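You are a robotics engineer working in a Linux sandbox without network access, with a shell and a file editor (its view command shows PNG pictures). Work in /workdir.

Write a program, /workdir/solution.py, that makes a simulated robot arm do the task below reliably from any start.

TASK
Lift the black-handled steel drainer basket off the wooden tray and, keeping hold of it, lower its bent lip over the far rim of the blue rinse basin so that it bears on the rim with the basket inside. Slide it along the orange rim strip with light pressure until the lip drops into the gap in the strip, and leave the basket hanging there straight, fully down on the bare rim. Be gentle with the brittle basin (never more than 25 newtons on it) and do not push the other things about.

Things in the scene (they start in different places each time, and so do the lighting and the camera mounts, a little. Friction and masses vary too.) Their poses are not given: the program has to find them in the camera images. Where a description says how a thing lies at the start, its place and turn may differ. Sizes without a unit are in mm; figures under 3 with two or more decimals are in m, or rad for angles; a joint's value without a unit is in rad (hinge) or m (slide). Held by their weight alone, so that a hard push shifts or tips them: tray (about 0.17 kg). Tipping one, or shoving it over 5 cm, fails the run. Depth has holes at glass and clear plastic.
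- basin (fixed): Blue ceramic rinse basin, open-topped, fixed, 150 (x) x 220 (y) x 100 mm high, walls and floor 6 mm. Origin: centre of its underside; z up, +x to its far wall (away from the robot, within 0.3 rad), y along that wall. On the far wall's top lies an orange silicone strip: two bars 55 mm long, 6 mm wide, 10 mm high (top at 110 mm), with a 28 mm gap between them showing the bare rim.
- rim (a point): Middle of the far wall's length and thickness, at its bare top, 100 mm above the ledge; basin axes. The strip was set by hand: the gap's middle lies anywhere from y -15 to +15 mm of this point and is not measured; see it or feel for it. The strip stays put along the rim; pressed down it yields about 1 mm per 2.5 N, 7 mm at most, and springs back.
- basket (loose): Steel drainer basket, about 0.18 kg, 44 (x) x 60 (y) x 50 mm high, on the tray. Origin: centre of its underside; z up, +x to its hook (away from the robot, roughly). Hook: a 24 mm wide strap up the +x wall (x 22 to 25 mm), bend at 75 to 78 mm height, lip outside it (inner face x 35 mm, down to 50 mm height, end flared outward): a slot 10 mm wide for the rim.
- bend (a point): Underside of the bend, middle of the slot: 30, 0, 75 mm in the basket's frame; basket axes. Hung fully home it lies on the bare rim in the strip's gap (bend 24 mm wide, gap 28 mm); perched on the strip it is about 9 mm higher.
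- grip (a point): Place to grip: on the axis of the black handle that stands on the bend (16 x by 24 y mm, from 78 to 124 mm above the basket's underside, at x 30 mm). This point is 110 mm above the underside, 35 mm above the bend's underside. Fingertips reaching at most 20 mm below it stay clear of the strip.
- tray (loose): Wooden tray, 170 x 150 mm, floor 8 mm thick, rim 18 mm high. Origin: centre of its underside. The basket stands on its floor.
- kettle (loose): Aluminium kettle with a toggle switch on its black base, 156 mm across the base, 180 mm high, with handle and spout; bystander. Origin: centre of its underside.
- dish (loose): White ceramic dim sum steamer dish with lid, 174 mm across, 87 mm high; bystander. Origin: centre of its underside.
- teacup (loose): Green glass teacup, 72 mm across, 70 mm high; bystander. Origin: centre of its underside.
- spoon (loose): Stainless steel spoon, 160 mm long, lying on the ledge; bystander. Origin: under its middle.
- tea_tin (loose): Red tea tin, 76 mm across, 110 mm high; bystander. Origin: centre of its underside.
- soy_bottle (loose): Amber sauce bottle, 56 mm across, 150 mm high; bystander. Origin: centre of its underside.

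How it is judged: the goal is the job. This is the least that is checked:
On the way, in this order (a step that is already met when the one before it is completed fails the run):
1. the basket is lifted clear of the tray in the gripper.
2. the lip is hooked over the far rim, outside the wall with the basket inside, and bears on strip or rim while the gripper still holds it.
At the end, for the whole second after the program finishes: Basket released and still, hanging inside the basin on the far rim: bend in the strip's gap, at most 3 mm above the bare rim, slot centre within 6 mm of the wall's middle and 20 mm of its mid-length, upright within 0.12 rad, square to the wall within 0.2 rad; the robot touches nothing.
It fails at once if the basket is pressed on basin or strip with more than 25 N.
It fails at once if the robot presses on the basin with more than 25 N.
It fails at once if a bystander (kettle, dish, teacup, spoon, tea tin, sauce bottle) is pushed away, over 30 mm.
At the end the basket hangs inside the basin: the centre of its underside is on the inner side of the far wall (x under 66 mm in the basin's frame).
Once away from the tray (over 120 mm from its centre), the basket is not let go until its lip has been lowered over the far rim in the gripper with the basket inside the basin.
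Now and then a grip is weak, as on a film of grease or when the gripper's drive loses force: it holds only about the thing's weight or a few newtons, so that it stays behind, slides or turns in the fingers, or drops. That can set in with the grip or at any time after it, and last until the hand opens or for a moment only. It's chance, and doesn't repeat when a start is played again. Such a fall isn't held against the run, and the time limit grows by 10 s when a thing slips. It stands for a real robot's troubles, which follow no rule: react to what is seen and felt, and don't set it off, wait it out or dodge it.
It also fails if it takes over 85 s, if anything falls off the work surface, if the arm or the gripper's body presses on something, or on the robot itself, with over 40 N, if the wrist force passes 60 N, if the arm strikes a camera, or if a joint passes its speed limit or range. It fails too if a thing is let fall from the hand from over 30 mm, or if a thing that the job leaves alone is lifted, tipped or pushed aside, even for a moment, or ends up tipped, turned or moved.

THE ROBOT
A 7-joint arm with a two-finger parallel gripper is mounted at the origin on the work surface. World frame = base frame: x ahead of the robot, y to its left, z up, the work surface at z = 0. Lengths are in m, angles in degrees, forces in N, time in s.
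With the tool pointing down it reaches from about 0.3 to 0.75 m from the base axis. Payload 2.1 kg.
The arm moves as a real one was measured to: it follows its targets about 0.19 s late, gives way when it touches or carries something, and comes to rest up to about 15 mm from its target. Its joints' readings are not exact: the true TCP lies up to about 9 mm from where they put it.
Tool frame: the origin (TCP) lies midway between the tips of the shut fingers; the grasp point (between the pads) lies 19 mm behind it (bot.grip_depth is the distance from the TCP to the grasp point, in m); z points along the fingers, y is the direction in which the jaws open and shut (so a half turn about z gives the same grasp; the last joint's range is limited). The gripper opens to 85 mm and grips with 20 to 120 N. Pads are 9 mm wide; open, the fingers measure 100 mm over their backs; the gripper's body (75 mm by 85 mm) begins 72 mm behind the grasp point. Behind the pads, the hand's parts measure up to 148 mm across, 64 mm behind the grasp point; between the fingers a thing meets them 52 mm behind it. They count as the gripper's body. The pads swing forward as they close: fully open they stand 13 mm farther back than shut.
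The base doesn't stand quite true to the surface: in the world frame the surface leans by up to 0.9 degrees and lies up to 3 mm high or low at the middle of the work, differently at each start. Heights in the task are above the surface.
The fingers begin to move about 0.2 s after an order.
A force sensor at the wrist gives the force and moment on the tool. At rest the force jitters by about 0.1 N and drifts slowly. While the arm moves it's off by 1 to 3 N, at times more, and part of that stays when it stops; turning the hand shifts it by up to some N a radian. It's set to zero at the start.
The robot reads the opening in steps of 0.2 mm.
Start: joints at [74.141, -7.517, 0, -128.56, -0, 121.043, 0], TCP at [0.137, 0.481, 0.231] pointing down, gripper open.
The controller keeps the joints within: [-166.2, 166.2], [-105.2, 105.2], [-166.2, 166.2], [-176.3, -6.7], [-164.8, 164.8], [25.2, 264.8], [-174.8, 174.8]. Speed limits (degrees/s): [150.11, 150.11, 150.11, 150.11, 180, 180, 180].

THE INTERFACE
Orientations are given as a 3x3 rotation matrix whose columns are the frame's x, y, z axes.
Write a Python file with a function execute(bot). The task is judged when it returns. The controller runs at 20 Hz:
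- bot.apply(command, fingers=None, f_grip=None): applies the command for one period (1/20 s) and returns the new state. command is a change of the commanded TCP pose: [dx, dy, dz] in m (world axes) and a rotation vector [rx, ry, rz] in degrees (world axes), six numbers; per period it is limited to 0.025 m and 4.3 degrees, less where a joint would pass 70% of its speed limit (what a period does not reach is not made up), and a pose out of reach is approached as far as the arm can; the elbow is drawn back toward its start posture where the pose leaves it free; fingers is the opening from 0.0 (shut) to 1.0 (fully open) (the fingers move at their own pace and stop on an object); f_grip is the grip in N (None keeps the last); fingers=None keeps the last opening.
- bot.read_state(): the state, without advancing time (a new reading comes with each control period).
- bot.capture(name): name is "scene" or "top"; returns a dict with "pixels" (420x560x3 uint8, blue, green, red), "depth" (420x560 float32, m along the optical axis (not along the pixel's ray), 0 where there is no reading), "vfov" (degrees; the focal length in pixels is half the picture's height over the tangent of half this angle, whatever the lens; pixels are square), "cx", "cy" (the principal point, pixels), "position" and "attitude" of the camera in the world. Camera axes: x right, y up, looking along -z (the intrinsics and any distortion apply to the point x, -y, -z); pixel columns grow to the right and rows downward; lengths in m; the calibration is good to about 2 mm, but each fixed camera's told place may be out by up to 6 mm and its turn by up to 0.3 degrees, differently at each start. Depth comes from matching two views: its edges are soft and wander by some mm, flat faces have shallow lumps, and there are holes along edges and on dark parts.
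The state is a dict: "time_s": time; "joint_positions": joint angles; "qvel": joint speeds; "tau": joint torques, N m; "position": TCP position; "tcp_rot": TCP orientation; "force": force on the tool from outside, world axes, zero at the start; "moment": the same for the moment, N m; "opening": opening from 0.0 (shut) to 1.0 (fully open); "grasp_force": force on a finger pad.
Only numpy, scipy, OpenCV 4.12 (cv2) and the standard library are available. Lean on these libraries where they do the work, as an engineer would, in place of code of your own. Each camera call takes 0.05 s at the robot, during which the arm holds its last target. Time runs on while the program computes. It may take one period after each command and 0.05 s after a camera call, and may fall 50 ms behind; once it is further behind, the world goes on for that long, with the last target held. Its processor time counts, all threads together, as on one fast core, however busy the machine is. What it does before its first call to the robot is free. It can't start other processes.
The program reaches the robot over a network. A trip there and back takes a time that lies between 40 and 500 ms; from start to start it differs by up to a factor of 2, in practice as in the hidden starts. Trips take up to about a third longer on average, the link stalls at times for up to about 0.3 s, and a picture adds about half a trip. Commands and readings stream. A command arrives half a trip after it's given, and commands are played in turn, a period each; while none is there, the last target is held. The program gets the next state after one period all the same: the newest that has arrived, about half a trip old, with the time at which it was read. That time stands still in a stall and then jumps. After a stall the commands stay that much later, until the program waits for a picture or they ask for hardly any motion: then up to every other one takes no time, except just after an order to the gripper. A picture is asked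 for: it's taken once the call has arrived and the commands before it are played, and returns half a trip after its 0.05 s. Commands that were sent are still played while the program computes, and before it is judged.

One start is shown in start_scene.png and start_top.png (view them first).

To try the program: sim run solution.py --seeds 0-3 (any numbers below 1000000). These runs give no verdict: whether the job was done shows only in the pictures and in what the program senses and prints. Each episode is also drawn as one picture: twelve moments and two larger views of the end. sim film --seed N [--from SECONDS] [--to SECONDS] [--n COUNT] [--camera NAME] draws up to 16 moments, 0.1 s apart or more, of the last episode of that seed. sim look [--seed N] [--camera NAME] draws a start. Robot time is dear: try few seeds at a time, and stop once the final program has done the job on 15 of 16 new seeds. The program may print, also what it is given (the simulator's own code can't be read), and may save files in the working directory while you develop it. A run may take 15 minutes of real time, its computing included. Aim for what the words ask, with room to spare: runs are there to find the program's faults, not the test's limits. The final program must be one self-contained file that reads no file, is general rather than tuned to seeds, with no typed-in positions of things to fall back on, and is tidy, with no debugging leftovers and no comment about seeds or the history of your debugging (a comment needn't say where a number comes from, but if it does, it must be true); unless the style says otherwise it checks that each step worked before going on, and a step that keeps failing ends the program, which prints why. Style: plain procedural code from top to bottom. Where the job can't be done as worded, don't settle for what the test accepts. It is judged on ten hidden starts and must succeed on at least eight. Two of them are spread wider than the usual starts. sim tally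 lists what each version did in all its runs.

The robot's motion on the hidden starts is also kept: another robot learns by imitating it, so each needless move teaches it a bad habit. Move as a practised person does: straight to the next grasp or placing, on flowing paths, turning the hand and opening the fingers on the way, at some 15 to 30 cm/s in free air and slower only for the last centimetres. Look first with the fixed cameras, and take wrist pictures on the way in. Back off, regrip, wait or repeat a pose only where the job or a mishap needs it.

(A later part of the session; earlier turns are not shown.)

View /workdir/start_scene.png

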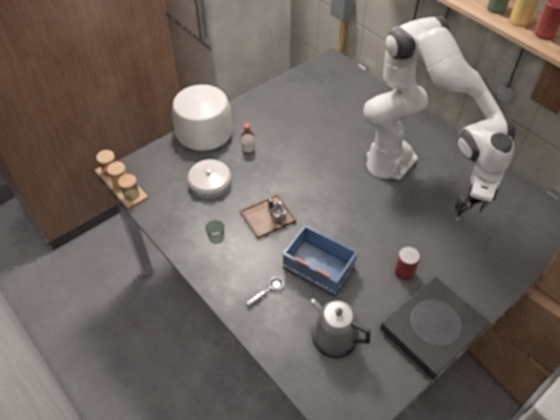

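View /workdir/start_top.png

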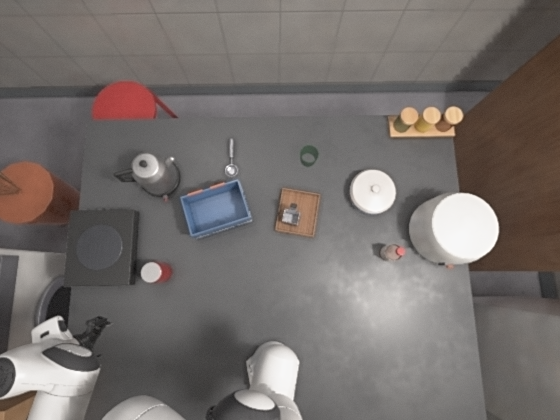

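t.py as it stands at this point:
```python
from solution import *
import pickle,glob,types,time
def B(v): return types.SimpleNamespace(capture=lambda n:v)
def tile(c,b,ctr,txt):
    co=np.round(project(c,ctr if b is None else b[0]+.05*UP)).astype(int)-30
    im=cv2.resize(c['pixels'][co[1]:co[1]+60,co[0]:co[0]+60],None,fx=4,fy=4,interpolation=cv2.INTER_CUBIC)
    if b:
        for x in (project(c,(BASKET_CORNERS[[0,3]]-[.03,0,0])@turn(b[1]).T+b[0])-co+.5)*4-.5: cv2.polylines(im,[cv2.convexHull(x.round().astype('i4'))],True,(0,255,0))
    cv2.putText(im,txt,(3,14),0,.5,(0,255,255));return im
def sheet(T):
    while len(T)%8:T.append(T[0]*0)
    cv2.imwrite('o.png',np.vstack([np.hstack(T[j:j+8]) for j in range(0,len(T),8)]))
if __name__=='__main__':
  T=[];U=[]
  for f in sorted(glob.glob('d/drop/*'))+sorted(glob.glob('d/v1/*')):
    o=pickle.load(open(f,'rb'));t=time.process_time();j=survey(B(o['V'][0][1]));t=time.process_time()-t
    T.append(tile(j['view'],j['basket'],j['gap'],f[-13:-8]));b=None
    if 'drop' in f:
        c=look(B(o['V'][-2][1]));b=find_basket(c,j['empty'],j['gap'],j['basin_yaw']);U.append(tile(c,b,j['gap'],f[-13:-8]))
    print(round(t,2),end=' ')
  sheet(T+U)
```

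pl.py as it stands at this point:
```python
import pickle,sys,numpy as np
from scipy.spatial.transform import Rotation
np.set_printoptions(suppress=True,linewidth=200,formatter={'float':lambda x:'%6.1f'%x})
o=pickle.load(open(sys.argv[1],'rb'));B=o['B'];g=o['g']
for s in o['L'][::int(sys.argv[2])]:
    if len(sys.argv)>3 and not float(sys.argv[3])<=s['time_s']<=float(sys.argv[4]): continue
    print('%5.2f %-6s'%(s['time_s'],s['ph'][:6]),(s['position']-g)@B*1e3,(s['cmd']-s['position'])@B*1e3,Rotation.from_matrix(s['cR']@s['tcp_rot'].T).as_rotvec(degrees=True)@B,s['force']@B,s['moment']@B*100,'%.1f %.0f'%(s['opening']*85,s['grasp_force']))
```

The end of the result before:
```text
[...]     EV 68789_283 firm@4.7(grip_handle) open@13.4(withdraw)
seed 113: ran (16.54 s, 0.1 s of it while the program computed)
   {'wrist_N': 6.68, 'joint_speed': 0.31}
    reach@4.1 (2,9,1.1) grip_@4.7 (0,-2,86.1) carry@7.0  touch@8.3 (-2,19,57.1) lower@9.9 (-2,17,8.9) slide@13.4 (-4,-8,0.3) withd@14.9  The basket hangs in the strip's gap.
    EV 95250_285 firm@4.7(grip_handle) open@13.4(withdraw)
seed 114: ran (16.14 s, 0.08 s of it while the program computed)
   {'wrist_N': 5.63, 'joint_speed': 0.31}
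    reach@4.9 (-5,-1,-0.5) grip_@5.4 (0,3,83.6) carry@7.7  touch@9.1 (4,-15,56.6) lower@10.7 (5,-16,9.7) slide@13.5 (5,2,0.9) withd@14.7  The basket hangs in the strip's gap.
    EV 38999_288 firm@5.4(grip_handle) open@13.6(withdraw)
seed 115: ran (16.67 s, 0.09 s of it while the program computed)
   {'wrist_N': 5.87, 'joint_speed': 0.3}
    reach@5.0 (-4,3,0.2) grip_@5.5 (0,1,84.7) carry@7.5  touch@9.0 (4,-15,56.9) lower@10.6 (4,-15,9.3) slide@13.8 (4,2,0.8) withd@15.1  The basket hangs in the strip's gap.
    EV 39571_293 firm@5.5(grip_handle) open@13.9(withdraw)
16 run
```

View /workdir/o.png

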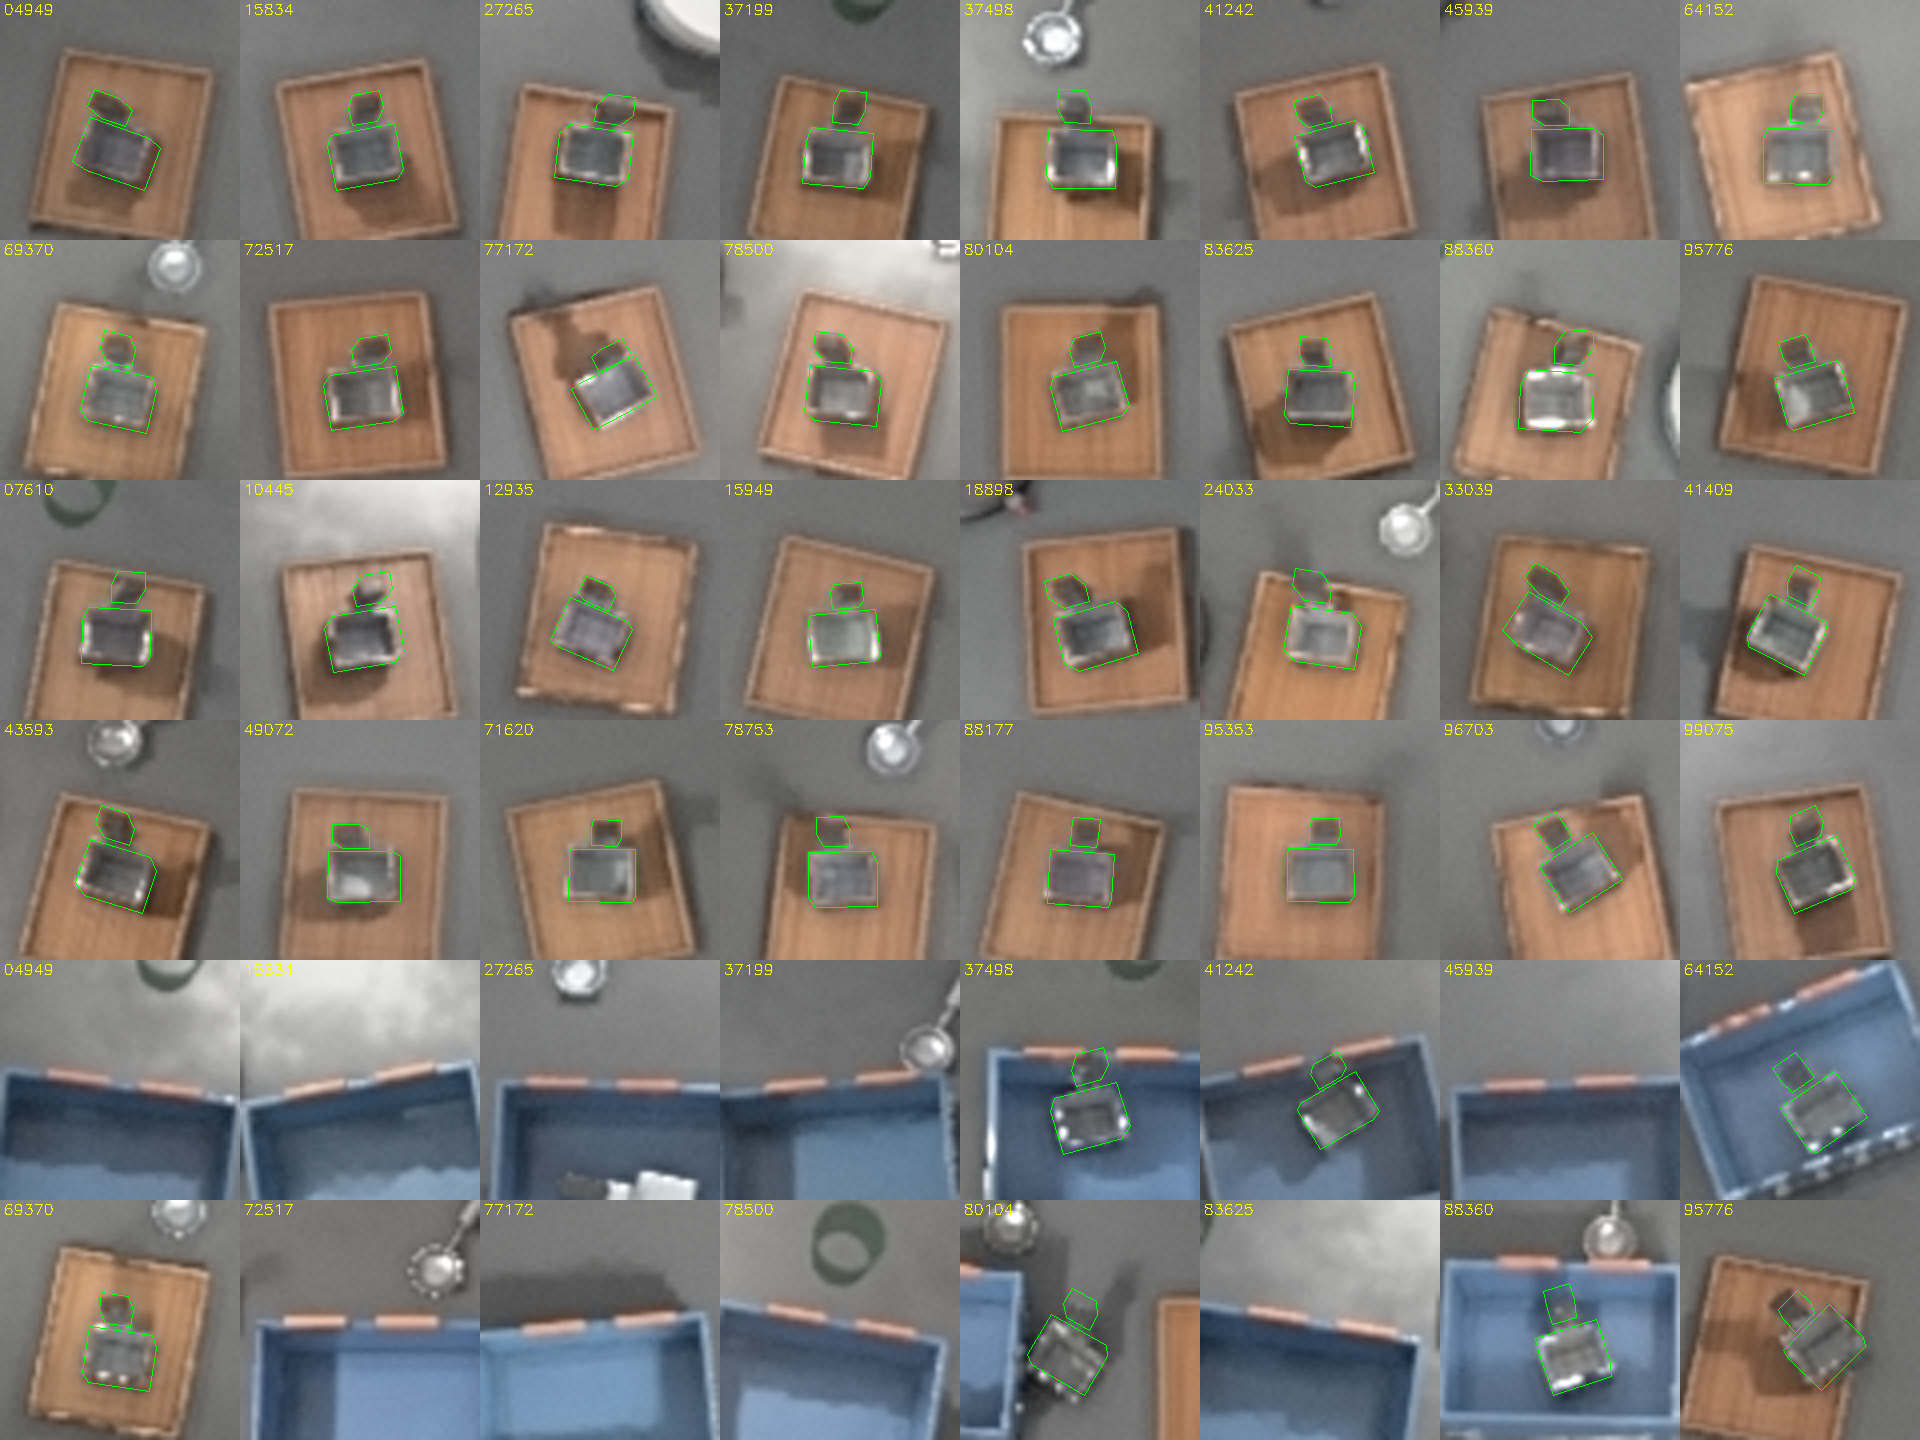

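```bash
cd /workdir; cat > u.py <<'E'
from t import *
o=pickle.load(open('d/r_04275_528.pkl','rb'));j=survey(B(o['V'][0][1]));c=j['view'];print(j['basket'],j['gap'])
im=c['pixels'].copy();cv2.circle(im,tuple(project(c,j['basket'][0]+.124*UP).astype(int)),3,(0,255,0))
f=lambda z:cv2.applyColorMap(np.clip((z+.01)/.2*255,0,255).astype('u1'),cv2.COLORMAP_TURBO)
cv2.imwrite('o.png',cv2.resize(np.vstack([np.hstack([im,f(c['level'])]),np.hstack([f(j['empty']['level']),f(c['warmth']/2+.1)])]),None,fx=1.6,fy=1.6))
E
python3 u.py; python3 pl.py d/r_19588_339.pkl 3 4.5 18 | cut -c1-57,80-
```

View /workdir/o.png

```text
(array([ 0.44793052, -0.23098994,  0.00436452]), np.float64(1.5571076688295862)) [0.49087823 0.09317019 0.09412591]
 4.60 grip_h [ -81.7  364.8   -8.2] [   3.0   -0.7    3.84] [   1.3    1.0   -0.1] [  -1.2   -7.9    0.3] 46.2 0
 4.76 grip_h [ -81.5  364.7   -8.6] [   2.7   -0.6    4.32] [   1.3    1.1    0.1] [  -6.3   -7.8    0.7] 23.5 0
 4.91 carry  [ -80.9  364.8   -8.6] [   2.2   -0.7    6.00] [   0.9    1.1    1.1] [  -4.0   -6.6    1.0] 14.5 67
 5.05 carry  [ -80.8  364.9   -8.5] [   2.0   -0.8   21.62] [   1.1    1.1   -0.0] [  -3.6  -15.6    1.2] 14.3 68
 5.20 put_ba [ -80.5  365.0   -7.7] [   1.0    0.6   27.83] [   1.0    1.0   -1.6] [  -7.1   -0.1    0.9] 15.7 9
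 5.36 put_ba [ -77.6  366.4    3.2] [  -1.9   -0.9   11.74] [  -0.1    1.2    0.1] [  -8.5   -3.2    0.1] 15.7 7
 5.49 put_ba [ -77.1  368.0   11.1] [  -2.4   -2.5   -1.55] [   1.0    1.1    0.1] [ -10.8    4.6    1.6] 15.5 8
 5.63 put_ba [ -77.2  368.4   11.5] [  -2.3   -2.8   -7.25] [   2.0    1.4    0.7] [  -2.1  -16.0    0.1] 15.5 9
 5.80 put_ba [ -77.7  368.3   10.5] [  -1.8   -2.7  -11.45] [   1.7    1.0    1.3] [   0.9  -16.7    1.2] 15.5 9
 5.96 put_ba [ -79.2  367.7    6.7] [  -0.3   -2.1  -12.85] [   1.9    1.6    1.4] [   4.5  -27.1    1.0] 15.5 10
 6.11 put_ba [ -79.9  367.4    1.7] [   0.4   -1.9  -13.14] [   2.0    0.7    1.7] [   6.8  -26.5    0.4] 15.5 12
 6.25 put_ba [ -80.0  367.4   -3.3] [   0.5   -1.9  -13.34] [   2.1    1.2    1.1] [   5.5  -27.6   -0.1] 15.7 9
 6.40 put_ba [ -80.1  367.3   -8.9] [   0.6   -1.8   -4.24] [   1.7    1.3    0.8] [   4.9  -27.2   -1.5] 15.7 9
 6.55 put_ba [ -80.1  367.3  -14.2] [   0.6   -1.7    1.14] [   1.7    1.0    0.5] [   5.3  -26.7    1.2] 15.7 9
 6.69 put_ba [ -80.4  367.1  -15.2] [   0.9   -1.5    2.14] [   1.3    1.2    0.2] [  -0.1  -14.5    0.8] 15.7 9
 6.85 put_ba [ -80.4  367.0  -15.3] [   1.1   -1.8    3.94] [   1.3    0.9    0.1] [  -5.9   -6.8    0.8] 36.5 0
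 6.99 put_ba [ -80.4  367.0  -15.4] [   1.7   -2.9   11.04] [   1.4    1.0    0.1] [  -4.8   -6.0    3.0] 46.8 0
 7.15 grip_h [ -80.1  366.4  -15.1] [   1.3   -2.4   10.75] [   1.3    0.9   -0.1] [  -5.5   -4.7    0.5] 46.8 0
 7.31 grip_h [ -78.9  365.8  -12.8] [   0.2   -1.7    8.44] [   1.2    0.7    0.3] [  -6.4   -6.8    2.5] 46.2 0
 7.46 grip_h [ -78.3  365.8  -11.4] [  -0.4   -1.7    7.04] [   1.0    1.0   -0.2] [  -5.5   -5.7    1.2] 24.7 0
 7.60 carry  [ -78.0  366.1  -10.4] [  -0.7   -2.0    7.74] [   1.5    1.3   -1.4] [  -3.2  -12.3    1.6] 14.3 68
 7.76 carry  [ -78.3  366.2  -10.6] [  -0.5   -2.1   23.75] [   2.0    1.2   -2.1] [   1.2  -25.8    0.5] 14.3 69
 7.91 carry  [ -78.0  366.3   -9.8] [  -0.7   -2.2   54.45] [   1.5    0.6   -2.2] [  -3.7  -11.3   -0.4] 14.9 44
 8.06 carry  [ -77.4  366.6    0.2] [  -1.1   -4.7   86.35] [   1.5    1.3   -3.5] [  -5.3   -7.8    1.5] 14.9 43
 8.21 carry  [ -76.3  367.5   29.1] [   1.0  -26.8   92.22] [   1.3    1.2   -3.2] [  -3.4  -10.0    0.3] 14.9 43
 8.34 carry  [ -74.9  365.9   68.0] [   5.4  -64.3   65.49] [   1.3    0.2   -0.9] [   7.9   -7.4    1.2] 14.9 43
 8.51 carry  [ -71.5  346.4  112.8] [   8.1  -86.4   20.96] [   2.0    2.7   -0.0] [  17.8   -3.8   -0.6] 14.9 43
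 8.65 carry  [ -63.2  309.1  131.1] [   5.9  -90.7    2.65] [   0.4    2.0   -1.7] [   4.5   -6.7    0.6] 14.9 43
 8.80 carry  [ -53.8  261.0  131.1] [   2.6  -84.1    2.64] [   2.3    0.1   -2.3] [  -6.0  -11.2    1.4] 14.9 43
 8.96 carry  [ -48.0  211.5  125.4] [   3.0  -76.1    8.37] [   1.2    0.6   -0.8] [  -5.5   -8.6    1.7] 14.9 43
 9.11 carry  [ -43.2  167.8  123.7] [   4.2  -74.0   10.07] [  -1.1   -1.1   -2.0] [  -1.7   -9.1   -0.9] 14.9 43
 9.25 carry  [ -39.5  128.2  124.3] [   7.1  -75.5    6.41] [  -0.1    0.9   -1.6] [  -0.5  -11.5    0.7] 14.9 43
 9.41 carry  [ -38.2   84.5  124.8] [  12.6  -61.3   -9.81] [   1.0    0.3   -0.9] [  -3.0  -10.0    0.3] 14.9 43
 9.55 carry  [ -38.5   47.7  124.0] [  17.3  -28.4  -33.41] [   1.2   -0.3   -2.4] [  -8.0   -8.3    0.2] 14.9 43
 9.71 carry  [ -36.9   18.1  112.3] [  18.2    1.2  -37.39] [   0.6   -2.6   -0.7] [ -21.8   -7.1    1.8] 14.9 43
 9.86 touch_ [ -32.4   10.9   89.1] [  15.6    8.5  -18.40] [   0.2   -1.2   -2.8] [ -12.1  -10.2    1.3] 14.9 43
 9.99 touch_ [ -28.6   15.3   70.1] [  15.6    4.1    0.65] [   0.6    0.2   -1.9] [  -0.3  -15.6    1.0] 14.9 43
10.15 touch_ [ -26.3   19.8   60.5] [  17.0   -0.4   10.21] [  -0.0    0.1   -3.2] [   2.5   -8.7    0.5] 14.9 43
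10.31 touch_ [ -21.6   20.0   62.9] [  16.1   -0.7    8.71] [  -0.7    0.1   -2.5] [  -1.5   -8.5    0.9] 14.9 43
10.45 touch_ [ -16.7   19.4   66.0] [  14.9   -0.0    5.71] [   0.0   -0.1   -1.2] [  -4.0   -6.5    0.6] 14.9 43
10.60 touch_ [ -11.7   19.4   67.0] [  13.7   -0.1    4.31] [   0.1   -0.1   -1.3] [  -3.9   -8.7    0.2] 14.9 43
10.75 touch_ [  -7.0   20.0   66.4] [  12.7   -0.7    4.40] [  -0.6    0.1   -1.6] [  -2.4   -5.4    0.5] 14.9 43
10.90 touch_ [  -2.9   20.7   65.4] [  12.4   -1.3    5.10] [  -0.1    0.4   -1.9] [  -4.1   -6.7    0.3] 14.9 43
11.06 touch_ [   0.6   21.2   64.6] [  12.7   -1.8    5.71] [  -1.4   -0.2   -1.5] [ -11.7   41.5    5.2] 14.9 43
11.20 lower_ [   1.3   21.5   63.8] [   6.7   -2.1    2.11] [  -2.0    0.3   -1.4] [ -13.4   72.5    5.1] 14.9 43
11.35 lower_ [   1.5   21.6   63.0] [   6.0   -2.2   -3.81] [  -1.5   -0.0   -1.6] [  -9.7   49.0    2.7] 14.9 43
11.51 lower_ [   0.9   22.2   60.6] [   6.4   -2.8   -8.21] [   0.5    0.5   -1.5] [  -5.4  -11.7    0.2] 14.9 43
11.66 lower_ [   1.0   22.7   55.6] [   6.8   -3.4  -10.01] [  -0.4    1.0   -2.6] [  -6.0   -8.4   -1.5] 14.9 43
11.81 lower_ [   1.2   22.7   48.8] [   6.8   -3.3   -9.92] [  -1.3    0.5   -1.4] [  -7.2   15.3    2.3] 14.9 43
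11.95 lower_ [   1.3   22.5   42.0] [   6.8   -3.1   -9.93] [  -0.8    0.4   -1.1] [  -6.2   31.7    3.8] 14.9 43
12.11 lower_ [   1.2   22.2   34.8] [   6.8   -2.9   -9.23] [  -1.2   -0.0   -1.3] [  -6.4   40.0    3.8] 14.9 43
12.26 lower_ [   1.0   22.1   28.1] [   6.8   -2.7   -7.03] [  -1.4    0.3   -1.3] [  -5.3   42.7    2.7] 14.9 43
12.41 lower_ [   0.8   22.0   21.9] [   6.8   -2.7   -3.14] [  -1.3    0.2   -1.2] [  -3.7   38.8    1.8] 14.9 43
12.55 lower_ [   0.6   22.0   17.3] [   6.7   -2.6   -0.74] [  -1.2    0.6   -1.8] [  -7.5   39.9    1.5] 14.9 43
12.71 lower_ [   0.6   22.0   15.3] [   6.5   -2.6   -0.75] [  -2.1    0.4    0.5] [  -2.6   66.4    0.6] 14.9 43
12.86 lower_ [   0.6   22.0   15.2] [   6.1   -2.6   -2.75] [  -2.2    0.3    0.6] [  -3.3   65.8    1.9] 14.9 43
13.01 slide_ [   0.5   22.0   14.6] [   5.7   -4.2   -2.55] [  -2.5    0.4    1.7] [  -1.1   71.7    2.2] 14.9 43
13.15 slide_ [   0.6   22.0   14.3] [   5.1   -6.6   -2.15] [  -2.6    0.7    2.5] [   6.3   80.7    2.4] 14.9 43
13.30 slide_ [   0.5   21.8   14.2] [   4.4   -8.8   -1.95] [  -2.6    1.3    2.6] [  27.6   79.0    0.7] 14.9 43
13.44 slide_ [   0.5   21.0   14.0] [   3.9  -10.4   -1.64] [  -2.3    1.9    2.4] [  31.0   69.6    2.5] 14.9 43
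13.61 slide_ [   0.4   18.6   13.5] [   3.5  -10.5   -1.12] [  -1.6    1.5    1.9] [  27.7   59.4    3.8] 14.9 43
13.75 slide_ [   0.3   15.9   13.2] [   3.2  -10.2   -0.80] [  -1.7    1.2    1.5] [  23.8   54.6    3.1] 14.9 43
13.90 slide_ [   0.2   13.1   12.9] [   3.0   -9.7   -0.91] [  -1.6    1.1    1.1] [  22.3   47.0    1.7] 14.9 43
14.05 slide_ [   0.0   10.4   12.6] [   2.9   -9.5   -0.93] [  -1.1    1.1    0.8] [  17.5   39.7    3.4] 14.9 43
14.20 slide_ [  -0.1    7.8   12.3] [   2.9   -8.5   -0.94] [  -1.0    0.8    0.9] [  15.3   35.0    1.4] 14.9 43
14.36 slide_ [  -0.2    5.2   12.1] [   2.9   -8.2   -1.26] [  -1.2    0.7    0.6] [  11.6   29.2    2.7] 14.9 43
14.50 slide_ [  -0.3    3.3   11.9] [   3.0   -8.7   -1.57] [  -1.0    0.2    0.7] [  10.9   24.2    4.4] 14.9 43
14.65 slide_ [  -0.4    1.3   11.7] [   3.1   -9.2   -1.98] [  -0.8    0.3    0.4] [   7.4   19.6    4.9] 14.9 43
14.81 slide_ [  -0.6   -1.2   11.5] [   3.4   -9.0   -2.30] [  -0.5    0.9    0.5] [   7.3   15.0    4.2] 14.9 43
14.96 slide_ [  -0.8   -3.8   11.1] [   3.6   -8.9   -2.51] [  -0.5    0.7    0.1] [   6.3   13.3    3.3] 14.9 43
15.11 slide_ [  -1.0   -6.6    9.0] [   4.1   -8.4   -1.62] [   0.0   -0.1   -1.9] [  -6.8   -6.0    1.5] 14.9 42
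15.25 slide_ [  -1.1   -8.3    5.9] [   4.5   -9.2   -0.12] [   0.4    1.0   -1.8] [  32.6   -5.8   -0.4] 14.9 42
15.40 slide_ [  -1.0   -8.2    4.8] [   4.8  -11.6   -0.11] [  -0.6    1.8    0.3] [  46.3   15.4    0.5] 14.9 43
15.56 slide_ [  -1.1   -8.6    4.8] [   5.0  -13.6   -0.91] [  -0.2    2.0    0.1] [  55.1    5.5   -0.3] 14.9 43
15.70 slide_ [  -1.1  -10.1    4.8] [   5.2  -14.6   -1.70] [  -0.1    4.4    0.7] [ 134.5    1.0    0.9] 14.3 72
15.85 slide_ [  -1.1  -10.1    4.8] [   5.4  -11.6   -2.50] [  -0.2    4.2    1.2] [ 105.1    6.3   -0.3] 14.3 72
16.00 slide_ [  -1.1  -10.0    4.8] [   5.6   -8.7   -3.29] [  -0.3    3.6    1.3] [  92.3   10.2    1.1] 14.3 72
16.16 slide_ [  -1.0   -9.9    4.8] [   5.7   -6.5   -3.89] [  -0.9    2.3    1.6] [  57.7   18.2    3.4] 14.3 72
16.31 withdr [  -1.0   -9.8    4.7] [   5.7   -6.1   -4.09] [  -0.7    1.7    1.9] [  34.5   25.8    2.2] 14.3 72
16.44 withdr [  -1.0   -9.7    4.7] [   5.7   -6.1   -4.09] [  -0.8    1.3    2.2] [  22.2   28.8    2.2] 14.3 72
16.58 withdr [  -0.8   -9.8    4.2] [   5.5   -6.0   -3.58] [   0.0    0.6    0.3] [  -1.2    3.2    1.0] 21.4 0
16.76 withdr [  -0.1  -11.2    1.4] [   3.5   -3.3    4.38] [   0.3   -0.1   -0.2] [  -3.7   -5.1    1.3] 46.2 0
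16.91 withdr [  -0.0  -11.7    0.5] [   0.4    0.5   25.68] [   0.1    0.2   -0.0] [  -5.6   -2.1    0.4] 46.8 0
17.06 withdr [   0.5  -11.3    1.5] [  -0.9    0.8   56.97] [   0.2    0.4   -0.4] [  -7.8   -0.3    0.9] 46.8 0
17.21 withdr [   3.7   -9.9   14.4] [  -4.0   -0.5   70.36] [   1.0    0.8   -0.7] [  -5.3   -1.4    0.2] 46.8 0
17.36 withdr [   4.9   -8.7   44.7] [  -5.3   -1.7   56.75] [   0.4   -0.3   -0.7] [  -4.4   -2.0   -0.4] 46.8 0
```

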